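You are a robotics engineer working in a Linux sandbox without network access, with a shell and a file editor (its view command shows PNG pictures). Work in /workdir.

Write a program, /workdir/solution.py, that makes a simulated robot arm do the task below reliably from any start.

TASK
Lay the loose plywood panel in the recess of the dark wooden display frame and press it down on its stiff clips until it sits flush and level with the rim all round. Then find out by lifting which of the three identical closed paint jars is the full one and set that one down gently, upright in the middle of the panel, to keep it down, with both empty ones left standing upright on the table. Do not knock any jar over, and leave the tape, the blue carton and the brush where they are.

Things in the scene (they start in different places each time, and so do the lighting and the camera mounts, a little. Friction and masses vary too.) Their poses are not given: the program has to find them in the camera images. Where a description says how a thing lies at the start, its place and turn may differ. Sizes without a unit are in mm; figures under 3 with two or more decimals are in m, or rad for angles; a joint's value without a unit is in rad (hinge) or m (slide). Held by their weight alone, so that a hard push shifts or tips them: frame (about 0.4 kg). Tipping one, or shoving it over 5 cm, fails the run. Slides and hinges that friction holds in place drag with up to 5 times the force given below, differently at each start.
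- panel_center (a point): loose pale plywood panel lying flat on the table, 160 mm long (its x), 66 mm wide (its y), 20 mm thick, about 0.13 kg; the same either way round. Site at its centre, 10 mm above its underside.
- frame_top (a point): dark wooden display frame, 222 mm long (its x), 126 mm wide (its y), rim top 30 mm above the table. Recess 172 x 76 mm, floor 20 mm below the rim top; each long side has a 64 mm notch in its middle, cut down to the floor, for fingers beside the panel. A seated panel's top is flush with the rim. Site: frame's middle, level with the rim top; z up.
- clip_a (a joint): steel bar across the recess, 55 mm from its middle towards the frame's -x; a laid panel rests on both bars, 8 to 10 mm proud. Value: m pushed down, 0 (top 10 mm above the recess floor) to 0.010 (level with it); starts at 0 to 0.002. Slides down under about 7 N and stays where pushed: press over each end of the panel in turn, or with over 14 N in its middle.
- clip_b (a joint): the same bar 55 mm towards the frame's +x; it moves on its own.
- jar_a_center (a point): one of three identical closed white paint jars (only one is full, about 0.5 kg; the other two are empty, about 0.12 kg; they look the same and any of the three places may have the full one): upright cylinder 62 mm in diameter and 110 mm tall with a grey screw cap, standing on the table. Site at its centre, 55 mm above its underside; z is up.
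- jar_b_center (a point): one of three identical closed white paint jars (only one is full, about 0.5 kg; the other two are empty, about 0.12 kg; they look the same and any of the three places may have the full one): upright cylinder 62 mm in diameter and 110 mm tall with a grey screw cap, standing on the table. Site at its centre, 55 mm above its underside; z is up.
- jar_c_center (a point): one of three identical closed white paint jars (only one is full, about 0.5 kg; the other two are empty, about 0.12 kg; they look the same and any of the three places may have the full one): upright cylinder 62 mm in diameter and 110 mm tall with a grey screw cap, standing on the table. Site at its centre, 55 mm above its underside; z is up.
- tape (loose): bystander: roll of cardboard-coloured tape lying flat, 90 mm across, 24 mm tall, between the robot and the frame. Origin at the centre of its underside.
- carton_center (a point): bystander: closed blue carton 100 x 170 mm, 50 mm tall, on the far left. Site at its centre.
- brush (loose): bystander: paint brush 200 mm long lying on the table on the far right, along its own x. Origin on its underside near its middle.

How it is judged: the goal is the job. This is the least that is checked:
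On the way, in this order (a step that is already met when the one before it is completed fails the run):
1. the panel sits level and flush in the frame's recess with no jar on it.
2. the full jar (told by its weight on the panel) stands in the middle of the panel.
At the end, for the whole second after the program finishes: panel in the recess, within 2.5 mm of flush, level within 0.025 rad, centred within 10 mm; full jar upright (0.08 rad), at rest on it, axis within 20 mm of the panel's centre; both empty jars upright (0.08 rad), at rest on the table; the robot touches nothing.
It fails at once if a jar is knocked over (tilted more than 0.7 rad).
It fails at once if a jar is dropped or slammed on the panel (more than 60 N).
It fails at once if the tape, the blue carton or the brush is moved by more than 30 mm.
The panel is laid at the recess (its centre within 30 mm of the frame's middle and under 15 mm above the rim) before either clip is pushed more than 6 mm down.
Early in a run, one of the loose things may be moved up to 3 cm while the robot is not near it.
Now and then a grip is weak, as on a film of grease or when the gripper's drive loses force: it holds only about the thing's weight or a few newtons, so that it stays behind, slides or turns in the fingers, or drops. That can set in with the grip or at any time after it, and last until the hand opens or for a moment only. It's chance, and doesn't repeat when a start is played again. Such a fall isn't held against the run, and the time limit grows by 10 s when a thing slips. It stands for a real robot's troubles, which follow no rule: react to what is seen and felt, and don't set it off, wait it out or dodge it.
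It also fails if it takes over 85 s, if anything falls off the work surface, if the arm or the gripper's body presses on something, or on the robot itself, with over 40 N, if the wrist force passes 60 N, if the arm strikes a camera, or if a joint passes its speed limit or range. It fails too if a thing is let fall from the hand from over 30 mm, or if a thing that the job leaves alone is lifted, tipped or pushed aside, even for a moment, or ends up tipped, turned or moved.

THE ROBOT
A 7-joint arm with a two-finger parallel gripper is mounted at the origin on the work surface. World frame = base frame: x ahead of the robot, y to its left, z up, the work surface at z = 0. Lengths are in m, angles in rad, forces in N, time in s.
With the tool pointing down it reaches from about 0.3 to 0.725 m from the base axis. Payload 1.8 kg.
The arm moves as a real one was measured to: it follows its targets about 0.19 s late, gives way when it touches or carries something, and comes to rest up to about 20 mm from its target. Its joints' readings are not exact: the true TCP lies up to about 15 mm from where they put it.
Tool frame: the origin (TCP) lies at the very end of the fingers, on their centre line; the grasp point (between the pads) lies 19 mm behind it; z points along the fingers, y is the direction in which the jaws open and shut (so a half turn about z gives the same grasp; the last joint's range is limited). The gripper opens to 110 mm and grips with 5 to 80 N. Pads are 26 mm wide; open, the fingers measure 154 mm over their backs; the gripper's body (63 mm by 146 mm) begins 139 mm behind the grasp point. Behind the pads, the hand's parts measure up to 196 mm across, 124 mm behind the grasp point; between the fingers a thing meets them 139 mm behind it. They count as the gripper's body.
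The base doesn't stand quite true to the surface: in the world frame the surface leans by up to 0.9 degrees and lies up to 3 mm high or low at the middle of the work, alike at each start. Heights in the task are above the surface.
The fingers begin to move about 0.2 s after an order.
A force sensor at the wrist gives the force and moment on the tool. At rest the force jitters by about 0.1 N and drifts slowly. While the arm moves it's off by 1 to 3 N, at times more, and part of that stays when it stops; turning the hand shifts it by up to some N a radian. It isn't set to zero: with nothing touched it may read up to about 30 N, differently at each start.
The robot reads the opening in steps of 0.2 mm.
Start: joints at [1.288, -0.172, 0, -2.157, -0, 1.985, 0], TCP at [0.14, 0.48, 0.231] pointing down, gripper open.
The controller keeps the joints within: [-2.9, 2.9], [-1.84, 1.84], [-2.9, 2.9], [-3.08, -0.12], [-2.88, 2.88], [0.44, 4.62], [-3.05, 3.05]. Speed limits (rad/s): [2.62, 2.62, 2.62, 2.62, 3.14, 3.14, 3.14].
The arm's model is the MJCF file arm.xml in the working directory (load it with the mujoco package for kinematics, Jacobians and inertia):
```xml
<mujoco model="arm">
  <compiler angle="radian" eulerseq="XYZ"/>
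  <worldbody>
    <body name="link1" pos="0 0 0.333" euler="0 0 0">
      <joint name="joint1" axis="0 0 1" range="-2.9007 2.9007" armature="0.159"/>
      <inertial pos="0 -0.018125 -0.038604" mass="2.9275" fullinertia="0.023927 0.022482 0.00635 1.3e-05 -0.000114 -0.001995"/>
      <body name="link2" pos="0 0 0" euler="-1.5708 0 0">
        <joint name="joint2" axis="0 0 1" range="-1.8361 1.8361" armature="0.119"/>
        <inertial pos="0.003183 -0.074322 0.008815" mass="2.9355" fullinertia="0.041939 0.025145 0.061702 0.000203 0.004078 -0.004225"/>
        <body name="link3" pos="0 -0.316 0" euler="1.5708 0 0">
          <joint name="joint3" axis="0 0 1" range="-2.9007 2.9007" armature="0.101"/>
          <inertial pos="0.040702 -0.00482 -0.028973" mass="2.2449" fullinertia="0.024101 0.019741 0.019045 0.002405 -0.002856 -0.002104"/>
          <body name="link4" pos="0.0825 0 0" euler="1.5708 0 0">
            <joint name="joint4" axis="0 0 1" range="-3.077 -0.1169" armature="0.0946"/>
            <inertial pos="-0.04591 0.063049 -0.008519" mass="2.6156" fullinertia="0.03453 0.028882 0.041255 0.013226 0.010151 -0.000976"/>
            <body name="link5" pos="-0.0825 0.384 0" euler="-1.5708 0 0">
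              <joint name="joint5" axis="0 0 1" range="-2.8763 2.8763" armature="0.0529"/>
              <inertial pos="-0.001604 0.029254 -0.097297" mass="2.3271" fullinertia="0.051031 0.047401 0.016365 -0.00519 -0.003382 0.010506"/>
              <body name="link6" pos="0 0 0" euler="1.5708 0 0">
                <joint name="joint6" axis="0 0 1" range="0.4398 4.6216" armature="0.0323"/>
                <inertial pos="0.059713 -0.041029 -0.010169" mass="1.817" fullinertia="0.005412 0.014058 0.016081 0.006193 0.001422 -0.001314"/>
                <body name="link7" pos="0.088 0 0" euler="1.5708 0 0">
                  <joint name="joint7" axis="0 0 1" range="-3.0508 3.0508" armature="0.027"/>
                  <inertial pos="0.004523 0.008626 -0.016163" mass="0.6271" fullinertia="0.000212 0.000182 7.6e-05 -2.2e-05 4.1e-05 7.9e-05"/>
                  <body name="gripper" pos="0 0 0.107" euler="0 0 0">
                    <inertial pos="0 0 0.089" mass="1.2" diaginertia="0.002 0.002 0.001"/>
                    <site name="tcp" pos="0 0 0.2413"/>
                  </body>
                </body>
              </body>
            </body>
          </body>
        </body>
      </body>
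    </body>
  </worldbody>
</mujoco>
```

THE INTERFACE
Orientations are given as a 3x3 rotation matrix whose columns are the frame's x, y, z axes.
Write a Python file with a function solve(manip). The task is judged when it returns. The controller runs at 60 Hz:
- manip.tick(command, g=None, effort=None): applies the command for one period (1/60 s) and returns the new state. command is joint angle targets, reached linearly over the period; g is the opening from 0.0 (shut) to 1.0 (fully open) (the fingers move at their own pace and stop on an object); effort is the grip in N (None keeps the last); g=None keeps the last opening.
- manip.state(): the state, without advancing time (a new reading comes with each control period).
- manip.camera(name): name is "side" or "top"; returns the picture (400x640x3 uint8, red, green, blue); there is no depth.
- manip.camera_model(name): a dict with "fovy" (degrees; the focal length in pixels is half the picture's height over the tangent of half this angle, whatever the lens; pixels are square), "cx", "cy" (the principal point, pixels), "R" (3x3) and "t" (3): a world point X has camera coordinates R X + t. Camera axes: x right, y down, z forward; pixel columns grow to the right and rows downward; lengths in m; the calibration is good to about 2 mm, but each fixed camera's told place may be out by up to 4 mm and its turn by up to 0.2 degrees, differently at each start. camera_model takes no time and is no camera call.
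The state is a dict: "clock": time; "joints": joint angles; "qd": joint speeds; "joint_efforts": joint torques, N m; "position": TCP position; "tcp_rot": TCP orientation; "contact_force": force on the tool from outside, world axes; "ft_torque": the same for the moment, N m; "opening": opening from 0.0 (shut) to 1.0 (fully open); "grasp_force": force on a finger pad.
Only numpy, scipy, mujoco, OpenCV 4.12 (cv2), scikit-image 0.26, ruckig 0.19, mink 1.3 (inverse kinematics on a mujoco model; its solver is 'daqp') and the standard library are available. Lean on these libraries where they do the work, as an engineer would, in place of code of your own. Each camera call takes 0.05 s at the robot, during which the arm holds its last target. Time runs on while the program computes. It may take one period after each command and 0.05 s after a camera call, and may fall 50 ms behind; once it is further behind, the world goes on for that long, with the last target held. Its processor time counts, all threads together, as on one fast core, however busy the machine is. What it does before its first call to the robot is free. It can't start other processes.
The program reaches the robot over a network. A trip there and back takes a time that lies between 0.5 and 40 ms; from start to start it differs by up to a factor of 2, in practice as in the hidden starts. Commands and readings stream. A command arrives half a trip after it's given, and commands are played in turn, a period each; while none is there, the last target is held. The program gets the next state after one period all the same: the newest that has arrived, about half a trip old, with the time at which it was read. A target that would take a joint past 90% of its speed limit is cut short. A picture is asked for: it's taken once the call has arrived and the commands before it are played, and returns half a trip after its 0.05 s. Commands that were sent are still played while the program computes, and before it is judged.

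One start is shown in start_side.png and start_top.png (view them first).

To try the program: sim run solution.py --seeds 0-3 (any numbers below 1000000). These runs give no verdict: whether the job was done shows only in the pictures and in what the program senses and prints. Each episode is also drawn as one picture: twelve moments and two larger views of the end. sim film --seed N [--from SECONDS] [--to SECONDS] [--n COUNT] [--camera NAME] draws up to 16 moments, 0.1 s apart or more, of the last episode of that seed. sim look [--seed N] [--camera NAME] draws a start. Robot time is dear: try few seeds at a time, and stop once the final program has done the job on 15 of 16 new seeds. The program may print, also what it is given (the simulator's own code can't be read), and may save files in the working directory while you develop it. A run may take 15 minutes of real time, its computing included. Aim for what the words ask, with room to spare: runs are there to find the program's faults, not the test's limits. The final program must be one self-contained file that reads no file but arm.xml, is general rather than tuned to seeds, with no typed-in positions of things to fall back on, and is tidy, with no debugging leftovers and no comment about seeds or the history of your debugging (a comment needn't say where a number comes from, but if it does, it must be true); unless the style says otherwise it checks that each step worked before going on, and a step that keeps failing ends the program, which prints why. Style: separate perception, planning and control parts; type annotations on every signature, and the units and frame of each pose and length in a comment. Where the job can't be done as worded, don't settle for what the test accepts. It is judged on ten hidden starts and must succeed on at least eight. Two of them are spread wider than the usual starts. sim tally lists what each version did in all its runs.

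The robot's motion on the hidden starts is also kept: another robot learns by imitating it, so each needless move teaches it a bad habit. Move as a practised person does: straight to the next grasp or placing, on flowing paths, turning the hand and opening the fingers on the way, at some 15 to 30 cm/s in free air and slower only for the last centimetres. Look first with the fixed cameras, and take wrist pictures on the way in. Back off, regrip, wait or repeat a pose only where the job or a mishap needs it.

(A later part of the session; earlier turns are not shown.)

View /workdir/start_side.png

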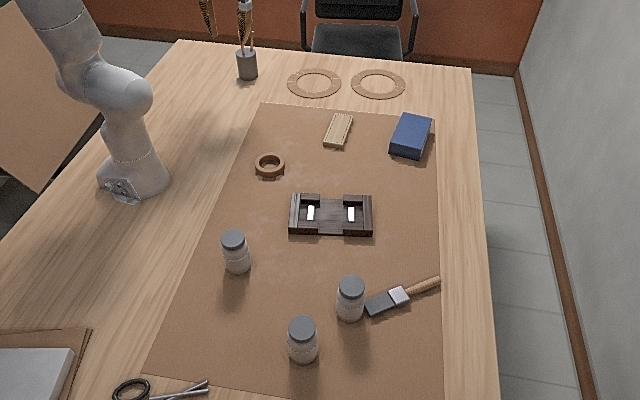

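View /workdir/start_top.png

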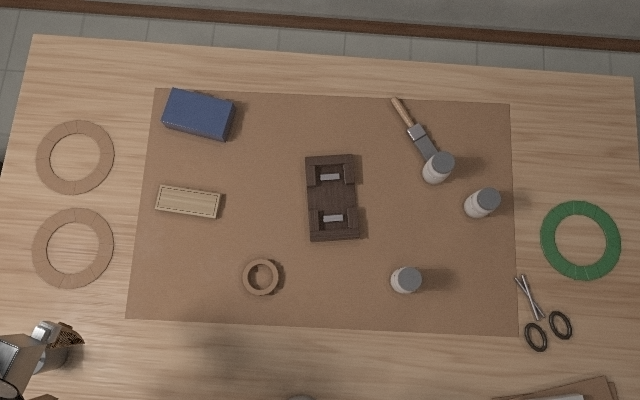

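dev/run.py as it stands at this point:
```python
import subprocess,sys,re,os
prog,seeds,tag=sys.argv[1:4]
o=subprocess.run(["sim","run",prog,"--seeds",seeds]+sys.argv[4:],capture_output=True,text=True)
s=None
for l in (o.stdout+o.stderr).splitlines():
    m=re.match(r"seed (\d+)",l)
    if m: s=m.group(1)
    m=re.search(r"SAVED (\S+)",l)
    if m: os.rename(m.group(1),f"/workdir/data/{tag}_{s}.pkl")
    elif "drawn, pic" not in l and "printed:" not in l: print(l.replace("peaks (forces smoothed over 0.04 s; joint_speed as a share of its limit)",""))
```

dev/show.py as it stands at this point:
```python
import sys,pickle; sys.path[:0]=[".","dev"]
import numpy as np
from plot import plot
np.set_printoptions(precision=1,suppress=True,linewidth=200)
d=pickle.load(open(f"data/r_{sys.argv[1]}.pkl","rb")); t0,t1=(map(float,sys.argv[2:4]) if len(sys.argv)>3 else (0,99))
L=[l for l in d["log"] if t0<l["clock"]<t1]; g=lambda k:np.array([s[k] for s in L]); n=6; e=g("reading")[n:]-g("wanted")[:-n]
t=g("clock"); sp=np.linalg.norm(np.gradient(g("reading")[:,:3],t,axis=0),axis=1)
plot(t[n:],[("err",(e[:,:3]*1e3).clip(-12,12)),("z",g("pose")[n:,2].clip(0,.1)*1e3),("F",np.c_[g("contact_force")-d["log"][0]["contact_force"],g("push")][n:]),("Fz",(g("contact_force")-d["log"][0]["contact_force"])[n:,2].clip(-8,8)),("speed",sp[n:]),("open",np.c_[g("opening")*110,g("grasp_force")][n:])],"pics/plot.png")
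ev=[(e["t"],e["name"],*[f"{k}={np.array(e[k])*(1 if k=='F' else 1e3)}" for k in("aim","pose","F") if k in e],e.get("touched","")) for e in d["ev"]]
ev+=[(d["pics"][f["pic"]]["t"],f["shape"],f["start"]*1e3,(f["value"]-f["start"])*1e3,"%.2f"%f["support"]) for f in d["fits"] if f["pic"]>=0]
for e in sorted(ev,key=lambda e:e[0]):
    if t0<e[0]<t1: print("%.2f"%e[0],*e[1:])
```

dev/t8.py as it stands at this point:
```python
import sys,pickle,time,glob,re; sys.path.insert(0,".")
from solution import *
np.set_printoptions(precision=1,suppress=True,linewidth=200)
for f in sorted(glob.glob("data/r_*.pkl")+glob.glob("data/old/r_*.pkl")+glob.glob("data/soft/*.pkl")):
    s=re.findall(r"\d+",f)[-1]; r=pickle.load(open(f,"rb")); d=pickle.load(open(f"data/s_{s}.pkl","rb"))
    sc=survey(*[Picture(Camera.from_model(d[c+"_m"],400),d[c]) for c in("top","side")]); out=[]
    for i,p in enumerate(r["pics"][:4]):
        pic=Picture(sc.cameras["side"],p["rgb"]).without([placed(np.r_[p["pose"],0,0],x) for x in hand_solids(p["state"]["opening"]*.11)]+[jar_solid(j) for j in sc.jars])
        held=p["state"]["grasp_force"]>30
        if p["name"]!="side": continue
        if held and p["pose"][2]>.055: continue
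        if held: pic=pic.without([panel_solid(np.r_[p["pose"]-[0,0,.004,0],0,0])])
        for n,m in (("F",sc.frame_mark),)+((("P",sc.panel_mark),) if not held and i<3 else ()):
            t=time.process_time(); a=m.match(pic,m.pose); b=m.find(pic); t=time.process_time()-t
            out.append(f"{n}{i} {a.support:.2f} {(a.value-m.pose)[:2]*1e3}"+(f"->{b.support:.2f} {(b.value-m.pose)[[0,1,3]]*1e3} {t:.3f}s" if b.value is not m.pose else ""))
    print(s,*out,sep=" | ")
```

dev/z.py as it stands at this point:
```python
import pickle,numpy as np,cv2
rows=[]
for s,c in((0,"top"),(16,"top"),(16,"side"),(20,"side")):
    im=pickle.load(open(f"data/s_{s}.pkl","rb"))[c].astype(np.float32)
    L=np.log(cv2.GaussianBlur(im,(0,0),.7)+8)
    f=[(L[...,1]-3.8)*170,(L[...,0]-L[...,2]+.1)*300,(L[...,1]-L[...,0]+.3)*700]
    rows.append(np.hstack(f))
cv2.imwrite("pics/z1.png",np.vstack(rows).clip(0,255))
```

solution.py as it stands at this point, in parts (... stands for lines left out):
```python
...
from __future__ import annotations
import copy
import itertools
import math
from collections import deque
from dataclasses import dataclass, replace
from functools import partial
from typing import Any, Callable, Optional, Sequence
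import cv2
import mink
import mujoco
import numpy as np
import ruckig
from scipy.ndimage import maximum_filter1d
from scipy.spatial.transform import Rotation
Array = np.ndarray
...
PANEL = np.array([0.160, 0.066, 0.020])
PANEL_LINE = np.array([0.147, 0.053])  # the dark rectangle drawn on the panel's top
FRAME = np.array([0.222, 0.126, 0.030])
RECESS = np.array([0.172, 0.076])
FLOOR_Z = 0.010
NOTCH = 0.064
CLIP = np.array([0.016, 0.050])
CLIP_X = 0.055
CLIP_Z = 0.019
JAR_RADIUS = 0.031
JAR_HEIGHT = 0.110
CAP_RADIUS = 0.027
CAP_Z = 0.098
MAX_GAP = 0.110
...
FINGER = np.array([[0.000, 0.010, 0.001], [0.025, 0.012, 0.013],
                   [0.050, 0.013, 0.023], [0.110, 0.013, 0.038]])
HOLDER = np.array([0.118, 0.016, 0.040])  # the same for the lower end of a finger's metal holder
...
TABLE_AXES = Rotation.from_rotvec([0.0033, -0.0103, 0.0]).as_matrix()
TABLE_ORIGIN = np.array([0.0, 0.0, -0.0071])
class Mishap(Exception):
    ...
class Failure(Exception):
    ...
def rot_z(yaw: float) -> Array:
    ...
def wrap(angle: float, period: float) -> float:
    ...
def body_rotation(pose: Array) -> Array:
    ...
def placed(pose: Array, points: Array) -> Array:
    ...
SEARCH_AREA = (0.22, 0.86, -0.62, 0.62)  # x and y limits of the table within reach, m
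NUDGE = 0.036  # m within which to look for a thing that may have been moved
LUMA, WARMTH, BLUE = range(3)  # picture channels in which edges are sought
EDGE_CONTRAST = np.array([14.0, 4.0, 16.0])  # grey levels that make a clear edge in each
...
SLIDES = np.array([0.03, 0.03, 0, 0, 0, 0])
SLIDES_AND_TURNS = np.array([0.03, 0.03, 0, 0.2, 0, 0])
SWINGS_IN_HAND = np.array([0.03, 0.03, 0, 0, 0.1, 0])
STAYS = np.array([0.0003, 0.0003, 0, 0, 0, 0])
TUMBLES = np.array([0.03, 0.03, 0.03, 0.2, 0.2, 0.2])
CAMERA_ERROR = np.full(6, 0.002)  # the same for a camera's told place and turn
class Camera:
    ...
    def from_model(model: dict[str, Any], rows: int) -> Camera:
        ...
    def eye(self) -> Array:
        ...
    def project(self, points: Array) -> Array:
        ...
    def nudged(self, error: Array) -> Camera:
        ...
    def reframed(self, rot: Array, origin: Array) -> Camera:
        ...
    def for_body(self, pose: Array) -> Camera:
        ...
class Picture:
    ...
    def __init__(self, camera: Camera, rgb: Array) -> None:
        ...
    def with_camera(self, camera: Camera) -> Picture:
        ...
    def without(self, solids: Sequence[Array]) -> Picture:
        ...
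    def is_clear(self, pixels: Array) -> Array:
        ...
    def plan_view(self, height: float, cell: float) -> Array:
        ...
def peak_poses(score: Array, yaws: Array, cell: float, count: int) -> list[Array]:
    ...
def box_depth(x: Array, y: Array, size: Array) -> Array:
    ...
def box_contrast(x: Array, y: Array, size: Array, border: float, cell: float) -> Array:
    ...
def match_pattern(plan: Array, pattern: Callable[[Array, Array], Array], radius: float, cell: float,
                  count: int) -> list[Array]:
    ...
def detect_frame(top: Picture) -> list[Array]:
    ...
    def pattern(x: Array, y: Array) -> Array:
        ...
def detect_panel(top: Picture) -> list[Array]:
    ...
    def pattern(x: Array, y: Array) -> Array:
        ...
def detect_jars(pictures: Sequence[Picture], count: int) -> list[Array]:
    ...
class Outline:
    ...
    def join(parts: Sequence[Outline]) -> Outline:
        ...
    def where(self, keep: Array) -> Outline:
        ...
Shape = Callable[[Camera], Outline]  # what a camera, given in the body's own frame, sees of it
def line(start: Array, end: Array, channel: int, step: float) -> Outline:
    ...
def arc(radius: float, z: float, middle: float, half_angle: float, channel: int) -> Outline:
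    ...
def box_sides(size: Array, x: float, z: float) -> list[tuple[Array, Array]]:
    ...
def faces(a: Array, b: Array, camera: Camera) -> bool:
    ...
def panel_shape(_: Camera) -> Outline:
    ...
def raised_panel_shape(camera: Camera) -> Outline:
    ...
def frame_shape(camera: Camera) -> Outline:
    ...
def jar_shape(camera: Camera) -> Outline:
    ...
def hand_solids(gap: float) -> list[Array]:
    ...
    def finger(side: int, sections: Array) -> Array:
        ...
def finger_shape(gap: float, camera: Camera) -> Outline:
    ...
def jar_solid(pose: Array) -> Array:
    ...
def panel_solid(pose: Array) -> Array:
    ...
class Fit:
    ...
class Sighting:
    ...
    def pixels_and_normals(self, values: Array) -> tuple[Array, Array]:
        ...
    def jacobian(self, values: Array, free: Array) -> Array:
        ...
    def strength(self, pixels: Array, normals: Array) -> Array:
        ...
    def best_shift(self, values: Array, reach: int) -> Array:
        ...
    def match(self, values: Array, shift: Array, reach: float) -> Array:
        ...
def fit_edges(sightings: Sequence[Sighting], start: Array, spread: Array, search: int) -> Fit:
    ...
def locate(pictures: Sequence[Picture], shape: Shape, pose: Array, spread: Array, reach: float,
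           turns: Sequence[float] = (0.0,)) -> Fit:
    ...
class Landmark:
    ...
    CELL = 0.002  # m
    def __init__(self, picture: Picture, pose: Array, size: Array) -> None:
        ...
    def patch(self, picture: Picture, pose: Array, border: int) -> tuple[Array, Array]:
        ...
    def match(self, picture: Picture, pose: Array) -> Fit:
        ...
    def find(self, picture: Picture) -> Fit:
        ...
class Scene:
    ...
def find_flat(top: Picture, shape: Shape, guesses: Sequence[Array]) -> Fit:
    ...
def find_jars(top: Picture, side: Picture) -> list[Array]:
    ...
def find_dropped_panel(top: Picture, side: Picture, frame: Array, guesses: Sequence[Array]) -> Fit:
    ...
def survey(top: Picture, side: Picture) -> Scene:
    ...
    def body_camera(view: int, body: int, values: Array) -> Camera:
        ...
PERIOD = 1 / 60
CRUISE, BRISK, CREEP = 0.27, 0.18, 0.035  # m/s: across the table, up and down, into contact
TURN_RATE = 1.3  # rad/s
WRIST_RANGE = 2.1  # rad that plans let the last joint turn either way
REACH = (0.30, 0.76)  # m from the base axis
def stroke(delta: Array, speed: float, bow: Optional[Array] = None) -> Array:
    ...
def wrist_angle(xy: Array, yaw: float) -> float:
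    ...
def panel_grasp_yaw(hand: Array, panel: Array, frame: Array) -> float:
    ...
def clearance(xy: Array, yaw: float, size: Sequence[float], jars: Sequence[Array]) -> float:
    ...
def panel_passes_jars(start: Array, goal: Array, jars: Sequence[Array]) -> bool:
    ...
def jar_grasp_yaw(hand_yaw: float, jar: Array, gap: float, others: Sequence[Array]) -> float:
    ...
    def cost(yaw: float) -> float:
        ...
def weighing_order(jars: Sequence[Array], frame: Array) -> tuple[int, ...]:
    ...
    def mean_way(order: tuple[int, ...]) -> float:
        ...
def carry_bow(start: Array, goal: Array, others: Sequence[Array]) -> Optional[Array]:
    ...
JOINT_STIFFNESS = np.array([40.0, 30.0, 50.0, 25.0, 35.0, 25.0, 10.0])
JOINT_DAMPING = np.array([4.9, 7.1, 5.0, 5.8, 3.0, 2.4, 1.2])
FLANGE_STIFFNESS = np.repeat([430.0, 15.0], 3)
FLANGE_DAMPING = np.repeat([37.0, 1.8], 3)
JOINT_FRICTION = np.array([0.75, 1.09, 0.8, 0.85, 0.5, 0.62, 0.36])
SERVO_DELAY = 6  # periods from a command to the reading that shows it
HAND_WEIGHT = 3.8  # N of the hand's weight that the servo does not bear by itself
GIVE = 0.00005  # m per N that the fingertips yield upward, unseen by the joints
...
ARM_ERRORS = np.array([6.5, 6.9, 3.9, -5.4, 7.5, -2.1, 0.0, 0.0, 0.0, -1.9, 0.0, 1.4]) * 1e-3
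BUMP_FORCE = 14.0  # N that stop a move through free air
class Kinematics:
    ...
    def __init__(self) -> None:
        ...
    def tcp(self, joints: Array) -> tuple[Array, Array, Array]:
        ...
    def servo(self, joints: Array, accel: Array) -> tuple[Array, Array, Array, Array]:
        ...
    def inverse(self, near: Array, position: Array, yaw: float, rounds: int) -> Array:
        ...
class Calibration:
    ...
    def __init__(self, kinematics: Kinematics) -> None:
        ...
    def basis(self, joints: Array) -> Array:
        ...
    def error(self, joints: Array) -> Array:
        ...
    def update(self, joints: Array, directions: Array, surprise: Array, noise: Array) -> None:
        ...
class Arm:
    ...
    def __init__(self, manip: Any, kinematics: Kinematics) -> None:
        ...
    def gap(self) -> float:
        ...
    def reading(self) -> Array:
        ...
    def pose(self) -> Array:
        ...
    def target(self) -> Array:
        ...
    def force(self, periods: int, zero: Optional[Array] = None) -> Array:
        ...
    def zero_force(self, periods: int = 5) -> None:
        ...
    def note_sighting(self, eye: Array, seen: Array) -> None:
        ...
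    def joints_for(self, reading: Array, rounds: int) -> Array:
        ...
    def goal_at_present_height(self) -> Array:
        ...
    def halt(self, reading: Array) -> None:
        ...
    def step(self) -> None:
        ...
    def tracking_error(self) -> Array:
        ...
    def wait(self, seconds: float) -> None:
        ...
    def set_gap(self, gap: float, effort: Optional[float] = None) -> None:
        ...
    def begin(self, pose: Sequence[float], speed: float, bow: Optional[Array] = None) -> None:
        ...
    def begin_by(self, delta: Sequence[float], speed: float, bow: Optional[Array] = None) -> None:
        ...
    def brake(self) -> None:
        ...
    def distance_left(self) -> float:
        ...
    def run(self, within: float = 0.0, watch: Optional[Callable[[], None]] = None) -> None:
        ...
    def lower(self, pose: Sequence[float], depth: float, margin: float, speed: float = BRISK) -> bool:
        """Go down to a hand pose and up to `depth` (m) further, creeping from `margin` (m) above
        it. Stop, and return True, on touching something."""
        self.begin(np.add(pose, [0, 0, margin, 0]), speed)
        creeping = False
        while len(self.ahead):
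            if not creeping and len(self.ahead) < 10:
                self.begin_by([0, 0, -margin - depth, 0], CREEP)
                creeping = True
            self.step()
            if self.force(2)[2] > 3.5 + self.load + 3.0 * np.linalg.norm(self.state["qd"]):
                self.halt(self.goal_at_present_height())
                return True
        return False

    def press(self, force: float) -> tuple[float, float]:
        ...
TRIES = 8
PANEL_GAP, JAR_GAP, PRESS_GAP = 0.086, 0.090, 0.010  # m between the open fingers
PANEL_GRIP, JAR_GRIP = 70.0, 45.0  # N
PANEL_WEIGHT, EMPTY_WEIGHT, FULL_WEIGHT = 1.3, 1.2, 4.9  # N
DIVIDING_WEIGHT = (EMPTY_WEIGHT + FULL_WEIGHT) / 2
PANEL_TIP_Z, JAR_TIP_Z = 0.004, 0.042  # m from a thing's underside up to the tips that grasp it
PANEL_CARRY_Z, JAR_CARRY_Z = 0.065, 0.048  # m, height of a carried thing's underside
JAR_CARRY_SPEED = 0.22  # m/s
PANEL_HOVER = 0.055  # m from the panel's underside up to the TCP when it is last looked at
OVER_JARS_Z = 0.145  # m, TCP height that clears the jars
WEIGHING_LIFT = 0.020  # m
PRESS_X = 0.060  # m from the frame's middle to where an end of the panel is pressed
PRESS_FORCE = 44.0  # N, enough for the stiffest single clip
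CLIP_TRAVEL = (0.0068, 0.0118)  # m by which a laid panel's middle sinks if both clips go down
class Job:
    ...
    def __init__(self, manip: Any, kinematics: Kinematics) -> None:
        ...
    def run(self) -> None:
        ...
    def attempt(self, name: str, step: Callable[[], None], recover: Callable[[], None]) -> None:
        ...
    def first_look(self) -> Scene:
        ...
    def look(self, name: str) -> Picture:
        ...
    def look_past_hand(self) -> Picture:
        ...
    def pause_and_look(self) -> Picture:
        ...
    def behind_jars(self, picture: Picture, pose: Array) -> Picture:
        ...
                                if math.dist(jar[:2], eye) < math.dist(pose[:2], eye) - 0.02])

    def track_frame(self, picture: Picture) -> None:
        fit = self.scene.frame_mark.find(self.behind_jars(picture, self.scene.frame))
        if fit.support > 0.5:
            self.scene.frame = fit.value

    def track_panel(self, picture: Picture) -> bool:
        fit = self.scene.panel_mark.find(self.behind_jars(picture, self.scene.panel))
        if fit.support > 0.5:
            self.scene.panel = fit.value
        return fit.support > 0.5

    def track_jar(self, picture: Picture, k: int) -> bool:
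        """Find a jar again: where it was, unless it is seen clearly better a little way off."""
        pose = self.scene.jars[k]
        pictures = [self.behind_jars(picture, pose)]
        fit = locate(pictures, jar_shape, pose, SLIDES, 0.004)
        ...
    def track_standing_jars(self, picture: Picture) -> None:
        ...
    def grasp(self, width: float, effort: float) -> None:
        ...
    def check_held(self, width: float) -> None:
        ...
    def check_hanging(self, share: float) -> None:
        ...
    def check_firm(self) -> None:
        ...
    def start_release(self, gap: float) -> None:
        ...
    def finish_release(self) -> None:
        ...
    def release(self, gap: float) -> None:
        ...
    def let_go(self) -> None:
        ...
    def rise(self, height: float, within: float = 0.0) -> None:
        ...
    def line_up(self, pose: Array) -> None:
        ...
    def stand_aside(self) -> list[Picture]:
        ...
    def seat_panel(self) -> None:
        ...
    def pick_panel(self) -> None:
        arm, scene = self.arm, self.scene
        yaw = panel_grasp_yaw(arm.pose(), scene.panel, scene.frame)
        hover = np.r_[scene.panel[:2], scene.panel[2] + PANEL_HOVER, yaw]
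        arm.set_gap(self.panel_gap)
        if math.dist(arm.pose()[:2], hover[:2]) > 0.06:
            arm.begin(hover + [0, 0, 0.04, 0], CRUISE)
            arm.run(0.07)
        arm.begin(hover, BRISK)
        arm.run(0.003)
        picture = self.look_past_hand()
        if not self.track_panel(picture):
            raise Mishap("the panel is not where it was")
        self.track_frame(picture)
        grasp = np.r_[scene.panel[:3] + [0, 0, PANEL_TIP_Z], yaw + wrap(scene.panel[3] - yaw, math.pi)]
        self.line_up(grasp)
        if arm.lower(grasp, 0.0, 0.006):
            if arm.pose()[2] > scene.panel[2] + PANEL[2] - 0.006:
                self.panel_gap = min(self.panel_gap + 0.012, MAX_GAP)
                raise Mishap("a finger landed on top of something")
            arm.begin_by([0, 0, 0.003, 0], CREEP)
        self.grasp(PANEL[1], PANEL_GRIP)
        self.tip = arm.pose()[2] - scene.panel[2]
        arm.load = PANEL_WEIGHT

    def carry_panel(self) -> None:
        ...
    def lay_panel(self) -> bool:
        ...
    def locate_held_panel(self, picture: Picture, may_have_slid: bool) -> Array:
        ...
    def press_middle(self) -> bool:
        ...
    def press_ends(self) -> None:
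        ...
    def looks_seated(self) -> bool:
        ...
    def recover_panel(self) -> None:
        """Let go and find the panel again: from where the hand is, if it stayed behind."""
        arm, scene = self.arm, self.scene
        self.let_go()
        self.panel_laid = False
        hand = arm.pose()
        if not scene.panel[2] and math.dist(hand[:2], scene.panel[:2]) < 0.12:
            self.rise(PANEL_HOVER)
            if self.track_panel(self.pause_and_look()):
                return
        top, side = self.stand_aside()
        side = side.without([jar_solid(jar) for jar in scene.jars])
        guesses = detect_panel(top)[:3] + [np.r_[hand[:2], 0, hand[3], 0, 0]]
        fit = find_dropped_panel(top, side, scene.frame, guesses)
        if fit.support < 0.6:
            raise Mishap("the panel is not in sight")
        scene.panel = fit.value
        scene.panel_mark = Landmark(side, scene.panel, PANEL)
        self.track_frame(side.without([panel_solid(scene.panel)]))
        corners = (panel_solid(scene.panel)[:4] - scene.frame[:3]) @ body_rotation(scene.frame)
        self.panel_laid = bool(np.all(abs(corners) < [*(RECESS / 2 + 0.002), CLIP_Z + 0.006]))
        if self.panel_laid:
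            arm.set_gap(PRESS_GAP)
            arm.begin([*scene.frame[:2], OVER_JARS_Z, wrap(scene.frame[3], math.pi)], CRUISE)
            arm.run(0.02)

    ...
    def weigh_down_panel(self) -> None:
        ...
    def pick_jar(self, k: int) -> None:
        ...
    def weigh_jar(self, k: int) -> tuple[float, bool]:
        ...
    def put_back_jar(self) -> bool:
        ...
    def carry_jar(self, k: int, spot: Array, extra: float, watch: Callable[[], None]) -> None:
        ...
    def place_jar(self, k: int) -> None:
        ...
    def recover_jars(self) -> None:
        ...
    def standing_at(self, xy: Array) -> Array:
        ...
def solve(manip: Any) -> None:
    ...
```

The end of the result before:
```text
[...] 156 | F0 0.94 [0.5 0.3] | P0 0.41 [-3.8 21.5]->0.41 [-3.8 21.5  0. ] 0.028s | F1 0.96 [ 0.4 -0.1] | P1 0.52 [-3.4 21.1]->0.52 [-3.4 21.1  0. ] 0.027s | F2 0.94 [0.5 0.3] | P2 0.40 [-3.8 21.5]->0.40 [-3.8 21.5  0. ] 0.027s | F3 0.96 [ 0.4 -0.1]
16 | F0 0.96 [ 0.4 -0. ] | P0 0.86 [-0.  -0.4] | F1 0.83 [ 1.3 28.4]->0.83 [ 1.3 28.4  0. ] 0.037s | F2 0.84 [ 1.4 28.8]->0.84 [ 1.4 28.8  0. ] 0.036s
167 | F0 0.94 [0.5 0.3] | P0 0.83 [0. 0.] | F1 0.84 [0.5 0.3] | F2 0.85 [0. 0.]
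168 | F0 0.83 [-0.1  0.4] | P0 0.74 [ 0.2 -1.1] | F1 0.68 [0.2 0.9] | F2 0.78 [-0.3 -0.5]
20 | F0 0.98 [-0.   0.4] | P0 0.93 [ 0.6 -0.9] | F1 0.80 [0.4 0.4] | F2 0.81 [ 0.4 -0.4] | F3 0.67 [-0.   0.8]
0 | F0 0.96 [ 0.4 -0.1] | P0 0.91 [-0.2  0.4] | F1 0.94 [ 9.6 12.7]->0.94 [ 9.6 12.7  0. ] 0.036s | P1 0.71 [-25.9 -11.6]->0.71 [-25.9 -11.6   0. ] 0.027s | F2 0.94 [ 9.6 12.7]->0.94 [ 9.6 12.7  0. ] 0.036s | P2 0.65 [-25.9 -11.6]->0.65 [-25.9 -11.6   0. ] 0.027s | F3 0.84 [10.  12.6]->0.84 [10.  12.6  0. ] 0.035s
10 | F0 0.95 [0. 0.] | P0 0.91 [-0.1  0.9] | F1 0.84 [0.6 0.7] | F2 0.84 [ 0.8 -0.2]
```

```bash
cd /workdir && cat > dev/t11.py <<'E'
import sys,pickle,time,glob,re; sys.path.insert(0,".")
from solution import *
np.set_printoptions(precision=1,suppress=True,linewidth=200)
def masked(m,cam,dil):
    m=copy.copy(m); nx,ny=(np.array(m.detail.shape[::-1])-1)//2
    eye=cam.for_body(m.pose).eye
    c=np.array([a for z in(0,m.size[2]) for a,_ in box_sides(m.size,0,z)])
    c=eye+(c-eye)*((m.size[2]-eye[2])/(c[:,2:]-eye[2]))
    hull=cv2.convexHull((c[:,:2]/m.CELL+[nx,ny]).round().astype(np.int32))
    k=np.zeros(m.detail.shape,np.uint8); cv2.fillConvexPoly(k,hull,1); cv2.polylines(k,[hull],True,1,2*dil)
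    m.detail=m.detail*k; m.clear=m.clear*k; return m
def peaks(m,pic):
    border=round(NUDGE/m.CELL)+1; detail,clear=m.patch(pic,m.pose,border); co=partial(cv2.matchTemplate,method=cv2.TM_CCORR)
    seen=np.maximum(co(clear,m.detail**2),.3*np.sum(m.detail**2)); sc=co(detail,m.detail)/np.sqrt(seen*(abs(co(detail**2,m.clear))+1))
    _,b,_,c=cv2.minMaxLoc(sc); v=m.match(pic,m.pose).value-m.pose
    cv2.ellipse(sc,c,(7,5),0,0,360,-1,-1); return "%.2f/%.2f %s"%(b,sc.max(),v[:2]*1e3)
for f in sorted(glob.glob("data/r_*.pkl")+glob.glob("data/old/r_*.pkl")+glob.glob("data/soft/*.pkl")):
    s=re.findall(r"\d+",f)[-1]; r=pickle.load(open(f,"rb")); d=pickle.load(open(f"data/s_{s}.pkl","rb"))
    sc=survey(*[Picture(Camera.from_model(d[c+"_m"],400),d[c]) for c in("top","side")])
    for i in (0,1) if s in("156","0") else (0,):
      p=r["pics"][i]
      pic=Picture(sc.cameras["side"],p["rgb"]).without([placed(np.r_[p["pose"],0,0],x) for x in hand_solids(p["state"]["opening"]*.11)]+[jar_solid(j) for j in sc.jars])
      print(s,peaks(sc.panel_mark,pic),*[peaks(masked(sc.panel_mark,sc.cameras["side"],k),pic) for k in(1,2,3)],sep=" | ")
E
python dev/t11.py
```

```text
11 | 0.58/0.30 [  5.6 -22. ] | 0.60/0.36 [  5.3 -22.3] | 0.58/0.31 [  5.6 -22. ] | 0.59/0.31 [  5.6 -22. ]
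4 | 0.84/0.40 [ 0.6 -0.7] | 0.84/0.45 [ 0.6 -0.7] | 0.84/0.43 [ 0.6 -0.7] | 0.84/0.42 [ 0.6 -0.7]
5 | 0.90/0.57 [-0.2 -0.5] | 0.90/0.58 [-0.2 -0.5] | 0.90/0.58 [-0.2 -0.5] | 0.90/0.58 [-0.2 -0.5]
6 | 0.91/0.53 [-0.1 -0.9] | 0.92/0.53 [-0.1 -0.9] | 0.91/0.53 [-0.1 -0.9] | 0.91/0.54 [-0.1 -0.9]
7 | 0.70/0.39 [-0.1 -1.1] | 0.69/0.39 [ 0.1 -1.4] | 0.69/0.38 [-0.1 -1.1] | 0.70/0.40 [-0.1 -1.1]
8 | 0.70/0.57 [17.2  0.7] | 0.69/0.54 [16.8  0.7] | 0.71/0.58 [16.8  0.7] | 0.73/0.60 [16.8  0.7]
9 | 0.81/0.45 [ 0.6 -0. ] | 0.80/0.45 [ 0.8 -0.3] | 0.80/0.45 [ 0.6 -0. ] | 0.81/0.45 [ 0.6 -0. ]
105 | 0.78/0.48 [ 0.4 -0.8] | 0.77/0.42 [ 0.4 -0.8] | 0.79/0.46 [ 0.4 -0.8] | 0.79/0.48 [ 0.4 -0.8]
108 | 0.93/0.61 [ 0.3 -0.5] | 0.94/0.72 [ 0.7 -0.5] | 0.94/0.70 [ 0.7 -0.5] | 0.93/0.69 [ 0.7 -0.5]
12 | 0.91/0.66 [-0.1 -0.9] | 0.91/0.67 [-0.1 -0.9] | 0.91/0.68 [-0.4 -0.7] | 0.91/0.69 [-0.1 -0.9]
130 | 0.86/0.66 [ 0.2 -0.5] | 0.87/0.67 [ 0.2 -0.5] | 0.86/0.67 [ 0.2 -0.5] | 0.86/0.66 [ 0.2 -0.5]
133 | 0.90/0.59 [-0.3 -0.8] | 0.93/0.73 [-0.4 -1.1] | 0.91/0.70 [-0.4 -1.1] | 0.90/0.65 [-0.  -1.3]
135 | 0.82/0.51 [0.3 0.9] | 0.80/0.59 [-0.1  0.8] | 0.81/0.57 [-0.1  0.8] | 0.82/0.56 [0.3 0.9]
156 | 0.40/0.27 [-3.8 21.5] | 0.43/0.34 [-3.8 21.1] | 0.43/0.31 [-3.8 21.5] | 0.42/0.29 [-3.8 21.5]
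156 | 0.51/0.29 [-3.4 21.1] | 0.53/0.35 [-3.4 21.1] | 0.53/0.33 [-3.4 21.1] | 0.53/0.31 [-3.4 21.1]
16 | 0.86/0.40 [-0.  -0.4] | 0.88/0.45 [-0.  -0.4] | 0.88/0.45 [-0.  -0.4] | 0.87/0.45 [-0.  -0.4]
167 | 0.83/0.55 [0. 0.] | 0.85/0.57 [ 0.4 -0.4] | 0.85/0.57 [0. 0.] | 0.85/0.57 [0. 0.]
168 | 0.71/0.26 [ 0.2 -1.1] | 0.71/0.32 [-0.1 -1.4] | 0.70/0.31 [-0.1 -1.4] | 0.69/0.29 [-0.1 -1.4]
20 | 0.91/0.73 [ 0.6 -0.9] | 0.96/0.83 [ 0.2 -0.9] | 0.95/0.81 [ 0.2 -0.9] | 0.93/0.77 [ 0.3 -0.5]
0 | 0.91/0.45 [-0.2  0.4] | 0.95/0.52 [ 0.2 -0.4] | 0.94/0.51 [ 0.2 -0.4] | 0.93/0.50 [-0.4 -0.2]
0 | 0.70/0.49 [-25.9 -11.6] | 0.83/0.53 [-26.3 -11.8] | 0.81/0.52 [-26.3 -11.8] | 0.78/0.52 [-26.3 -11.8]
10 | 0.89/0.55 [-0.1  0.9] | 0.90/0.55 [-0.5  1. ] | 0.90/0.56 [-0.5  1. ] | 0.89/0.56 [-0.5  1. ]
```

```bash
cd /workdir && python - <<'E'
s=open("solution.py").read()
def rep(a,b):
    global s
    assert s.count(a)==1,(a,s.count(a)); s=s.replace(a,b)
rep('''    def track_panel(self, picture: Picture) -> bool:
        fit = self.scene.panel_mark.find(self.behind_jars(picture, self.scene.panel))
        if fit.support > 0.5:
            self.scene.panel = fit.value
        return fit.support > 0.5
''','''    def track_panel(self, picture: Picture, least_support: float) -> bool:
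        fit = self.scene.panel_mark.find(self.behind_jars(picture, self.scene.panel))
        if fit.support > least_support:
            self.scene.panel = fit.value
        return fit.support > least_support
''')
rep("if not self.track_panel(picture):","if not self.track_panel(picture, 0.3):")
rep("if self.track_panel(self.pause_and_look()):","if self.track_panel(self.pause_and_look(), 0.55):")
rep("> 3.5 + self.load + 3.0","> 3.5 + 0.5 * self.load + 3.0")
open("solution.py","w").write(s)
E
cat > dev/inject.py <<'E'

import os as _os
_FAULT="@@"
_st=dict(n=0,t=None)
_tick=None
class _M:
    """Imitates a slip by opening the fingers a little behind the program's back."""
    def __init__(s,m): s.m=m; s.until=None; s.done=False; s.h=None
    def __getattr__(s,n): return getattr(s.m,n)
    def tick(s,c,g=None,effort=None):
        st=s.m.state(); p=st["position"]
        if st["grasp_force"]>30 and g==0.0:
            if s.h is None: s.h=(p.copy(),st["opening"])
        elif g!=0.0: s.h=None
        if s.h is not None and not s.done:
            kind,dist=_FAULT.split(":")[:2]; panel=s.h[1]*.11>0.0605
            if panel==(kind=="panel") and np.linalg.norm((p-s.h[0])[:2])>float(dist):
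                s.done=True; s.until=st["clock"]+float(_FAULT.split(":")[2]); s.g=s.h[1]+0.05; print("INJECT",_FAULT,round(st["clock"],2),p.round(3))
        if s.until and st["clock"]<s.until and g==0.0: g=s.g
        return s.m.tick(c,g,effort)
_solve2=solve
def solve(manip):
    if _FAULT=="ends":
        Job.press_middle=lambda self: False
        return _solve2(manip)
    _solve2(_M(manip))
E
cat > dev/inj.sh <<'E'
cd /workdir; cat solution.py dev/wrap.py dev/inject.py | sed "s/@@/$2/" > dev/injected.py; python dev/run.py dev/injected.py $1 r
E
bash dev/inj.sh 21 panel:0.10:0.3; bash dev/inj.sh 22 jar:0.10:0.3;  bash dev/inj.sh 23 ends
```

```text
seed 21: ran (43.43 s, 0.5 s of it while the program computed)
  : {'wrist_N': 44.74, 'joint_speed': 0.57}
    trying to seat the panel: it slipped out of the fingers
    INJECT panel:0.10:0.3 6.42 [0.457 0.415 0.195]
    the panel is not seated for certain: pressing its ends
    jar 2 pulls with 1.3 N
    jar 1 pulls with 1.6 N
    jar 3 pulls with 5.7 N
    done: the full jar stands 2 mm from the panel's middle
1 run
seed 22: ran (26.36 s, 0.24 s of it while the program computed)
  : {'wrist_N': 43.97, 'joint_speed': 0.42}
    pressed in its middle, the panel sank 8.5 mm
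    jar 1 pulls with 1.6 N
    jar 2 pulls with 4.9 N
    INJECT jar:0.10:0.3 18.05 [ 0.464 -0.126  0.095]
    trying to stand the full jar on the panel: the jar slid down in the fingers
    jar 2 pulls with 5.0 N
    done: the full jar stands 1 mm from the panel's middle
1 run
seed 23: ran (36.05 s, 0.26 s of it while the program computed)
  : {'wrist_N': 44.53, 'joint_speed': 0.4}
    the panel is not seated for certain: pressing its ends
    jar 2 pulls with 1.0 N
    jar 3 pulls with 1.4 N
    jar 1 pulls with 4.7 N
    done: the full jar stands 4 mm from the panel's middle
1 run
```

```bash
cd /workdir && python dev/show.py 21 0 24 | grep -v jar_shape; sim film --seed 21 --from 2.5 --to 24 --n 16 --camera side; sim film --seed 22 --from 17.5 --to 26 --n 12 --camera side
```

```text
3.77 lower aim=[  548.1   399.1     4.  -1236.1] pose=[  548.3   398.9     5.2 -1237.9] F=[-0.2 -0.2 -0.1] False
4.83 finger [  548.5   398.3    56.4 -1227.6     0.      0. ] [ 2.3 -5.5  0.   0.   0.   0. ] 0.73
8.14 panel_shape [  503.5   384.5     0.  -1221.7     0.      0. ] [-0.7  0.4 -2.  -7.1  7.3 -3.4] 0.98
8.14 panel_shape [  524.5   325.      0.  -1221.7     0.      0. ] [-14.6  10.3  29.4  -9.7   3.1 -89.8] 0.73
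8.14 panel_shape [  482.5   440.5     0.  -1221.7     0.      0. ] [ 14.4  -9.5 -31.3 -15.2 -26.9 109.8] 0.78
8.14 panel_shape [  549.1   398.8     0.  -1227.5     0.      0. ] [ 14.1  13.  -24.2   1.2  11.7 -58. ] 0.47
8.14 panel_shape [  502.8   384.9    -0.  -1228.9     0.     -0. ] [-0.1 -0.7  0.  -0.2  0.   0. ] 1.00
11.68 lower aim=[  502.7   384.3     4.  -1229.1] pose=[  502.8   384.1     5.2 -1231.3] F=[-0.2 -0.3 -0.7] False
14.10 finger [507.8 104.8  48.3 152.4   0.    0. ] [-2.   4.7  0.   0.   0.   0. ] 0.91
14.10 raised_panel_shape [507.  106.2  43.8 152.4   0.    0. ] [ 3.   1.7  0.   0.  31.9  0. ] 0.93
15.11 lower aim=[505.4 102.8  23.8 148.8] pose=[506.6 104.   22.  149.2] F=[-1.2 -0.   2.5] False
16.82 lower aim=[567.7 113.4  39.  148.8] pose=[568.3 113.3  38.1 147.4] F=[-1.5 -0.2  5.2] True
18.19 press pose=[566.8 113.   26.8 147.4] F=[-2.4 -0.4 41.1] 
19.77 lower aim=[449.1  95.6  39.  148.8] pose=[449.8  95.1  38.3 149.9] F=[-0.8 -0.6  4.8] True
21.14 press pose=[446.2  94.3  25.6 149.9] F=[-4.  -0.1 43.8] 
22.86 lower aim=[567.7 113.4  33.  148.8] pose=[568.5 113.6  30.1 145.7] F=[-1.1 -0.1  4.7] True
picture: /workdir/pics/part_1_21.png
picture: /workdir/pics/part_2_22.png
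```

View /workdir/pics/part_1_21.png

View /workdir/pics/plot.png

View /workdir/pics/part_2_22.png

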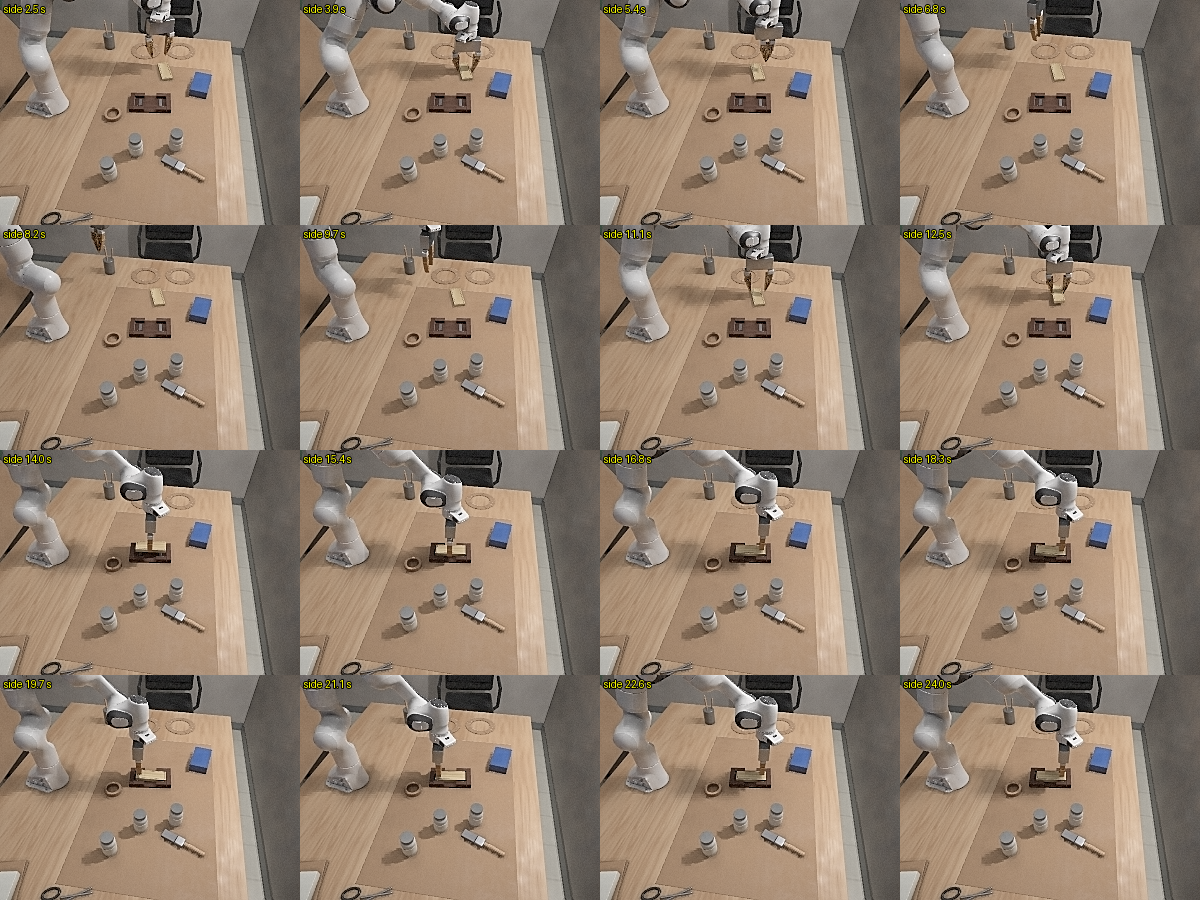

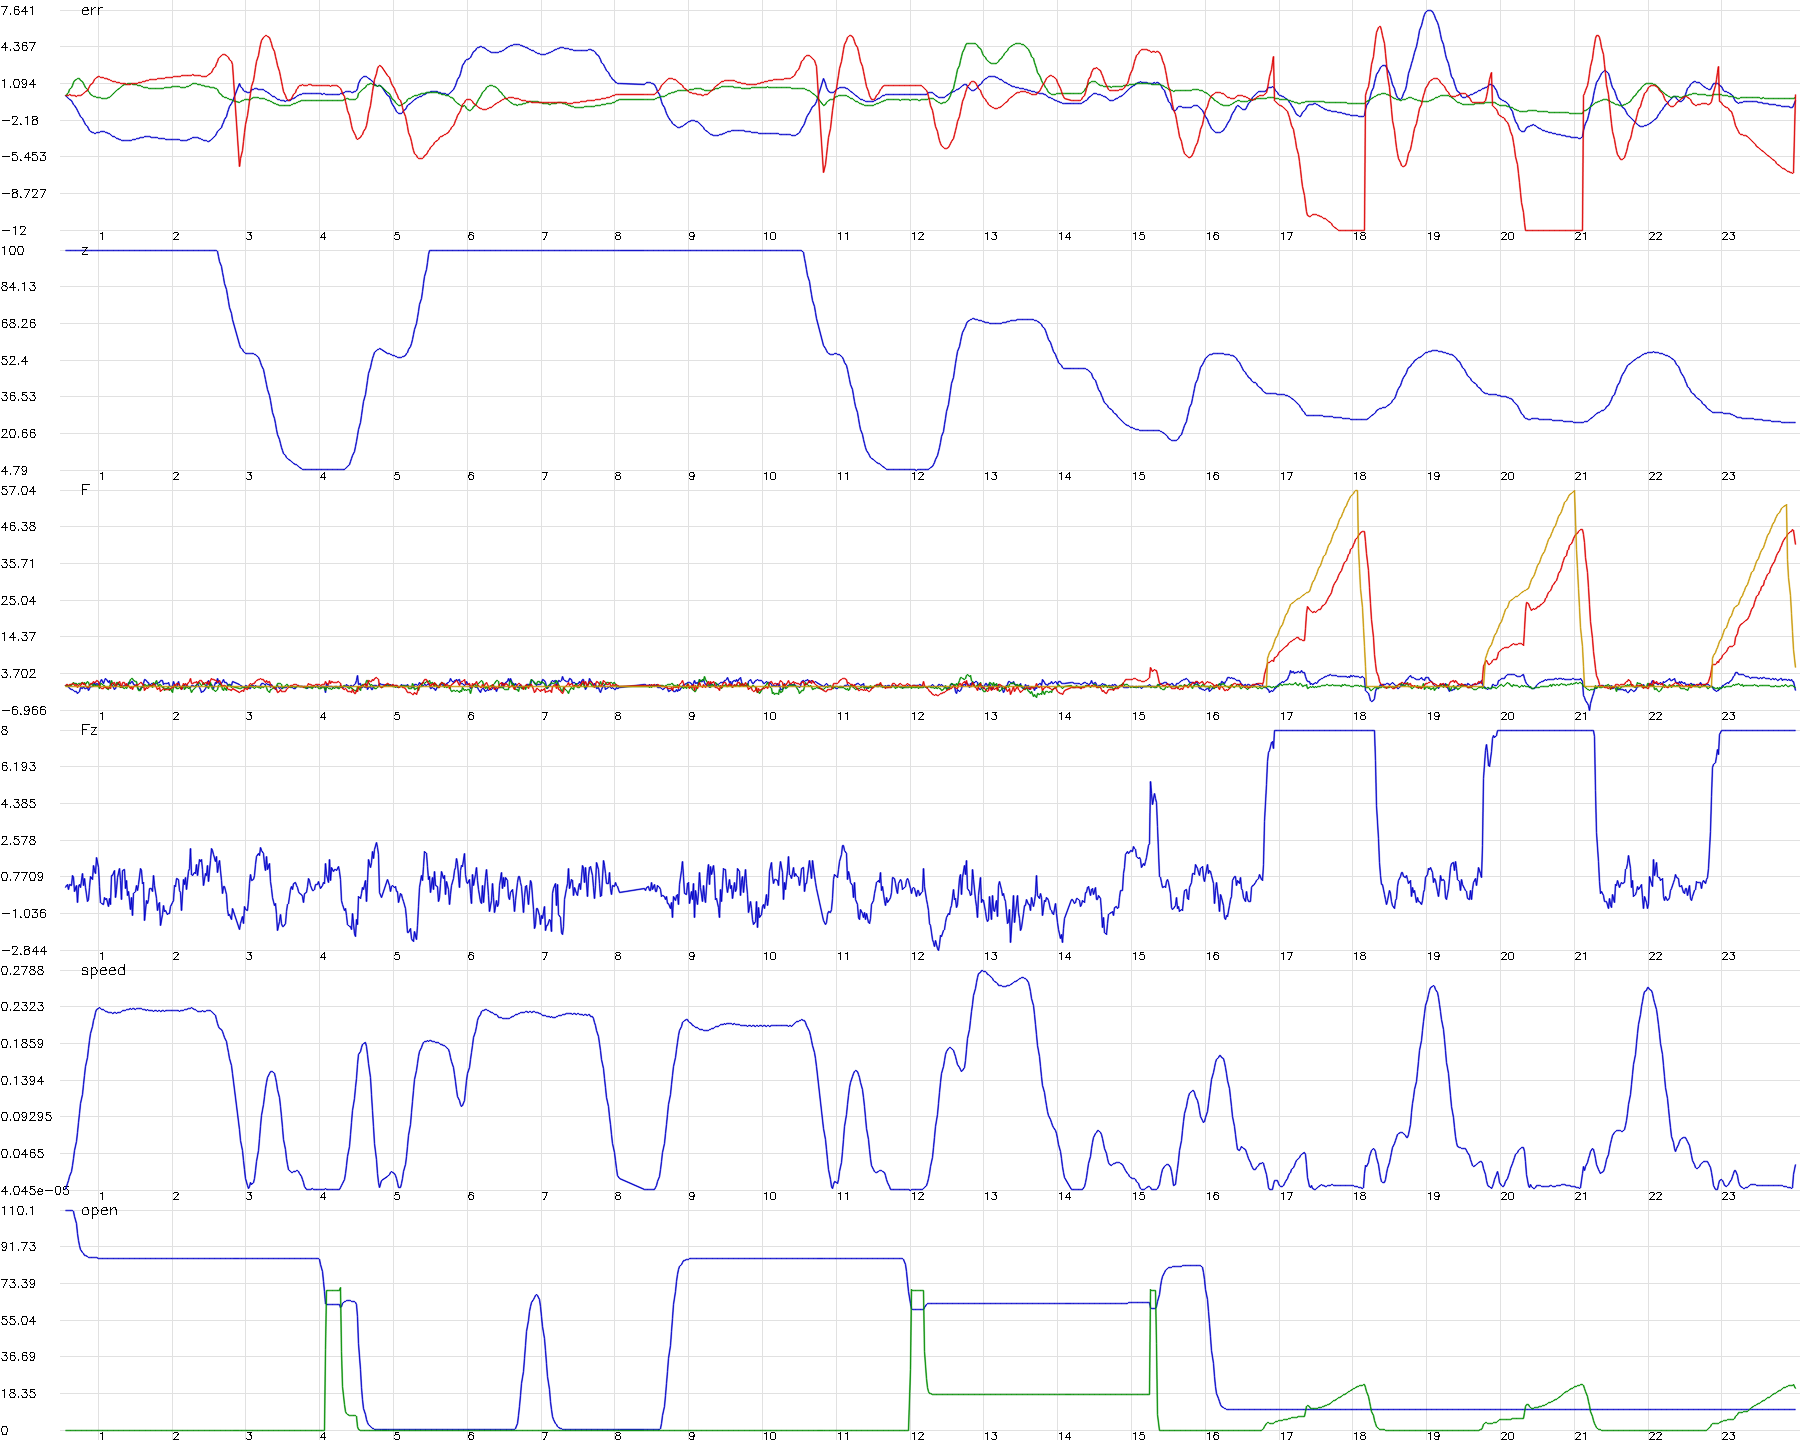

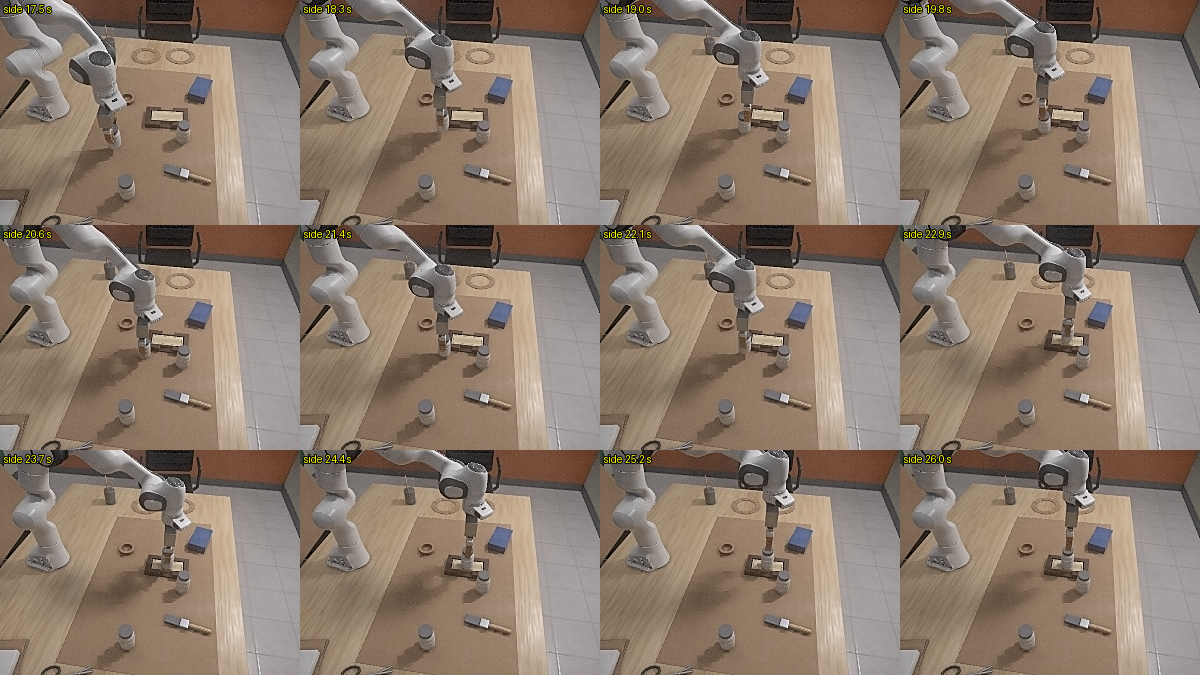

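```bash
cd /workdir && python - <<'E'
import pickle,glob,numpy as np
for fn in sorted(glob.glob("data/r_*.pkl")+glob.glob("data/old/r_*.pkl")):
    L=pickle.load(open(fn,"rb"))["log"]; out=[]; cur=None
    for l in L:
        if l["gcmd"]==0.0:
            if cur is None and l["grasp_force"]>30: cur=[]
            if cur is not None: cur.append((l["grasp_force"],l["opening"]*110))
        elif cur is not None:
            c=np.array(cur[3:]); out.append("%.0f/%.0f(%.1f)"%(c[:,0].min(),np.median(c[:5,0]),c[:,1].min())); cur=None
    print(fn,*out)
E
```

```text
data/old/r_11.pkl 70/70(63.0) 45/45(59.1)
data/old/r_4.pkl 70/70(63.2) 45/45(59.1)
data/old/r_5.pkl 70/70(63.2) 45/45(58.9) 45/45(58.7) 45/45(58.9)
data/old/r_6.pkl 70/70(63.2) 8/45(58.5) 45/45(58.3) 45/45(58.1) 45/45(58.3) 45/45(58.1)
data/old/r_7.pkl 70/70(63.2) 45/45(59.1) 45/45(59.1)
data/old/r_8.pkl 70/70(63.2) 45/45(59.1) 45/45(59.1)
data/old/r_9.pkl 70/70(63.2) 45/45(59.1) 45/45(59.1) 45/45(58.9)
data/r_105.pkl 70/70(63.0) 45/45(59.1) 45/45(58.9)
data/r_108.pkl 70/70(63.0) 45/45(59.1) 45/45(58.9) 45/45(59.1)
data/r_12.pkl 70/70(63.0) 45/45(59.1) 37/45(58.3) 45/45(58.1)
data/r_130.pkl 70/70(63.0) 45/45(59.1) 45/45(59.1) 45/45(58.9)
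data/r_133.pkl 70/70(63.0) 45/45(58.9) 45/45(59.1) 45/45(59.1)
data/r_135.pkl 70/70(63.0) 45/45(58.9) 45/45(59.1)
data/r_156.pkl 70/70(63.0) 45/45(59.1) 45/45(58.9) 18/45(58.1) 45/45(58.1)
data/r_16.pkl 70/70(63.0) 45/45(58.7)
data/r_167.pkl 70/70(63.0) 45/45(58.9)
data/r_168.pkl 70/70(63.0) 45/45(58.9)
data/r_20.pkl 70/70(63.0) 45/45(58.9) 45/45(59.1) 45/45(58.9)
data/r_21.pkl 0/70(0.4) 18/70(60.3) 45/45(58.3) 45/45(58.1) 45/45(58.1)
data/r_22.pkl 70/70(63.0) 45/45(58.9) 0/45(44.2) 45/45(58.9)
data/r_23.pkl 70/70(63.0) 14/45(58.3) 45/45(58.1) 45/45(58.1)
```

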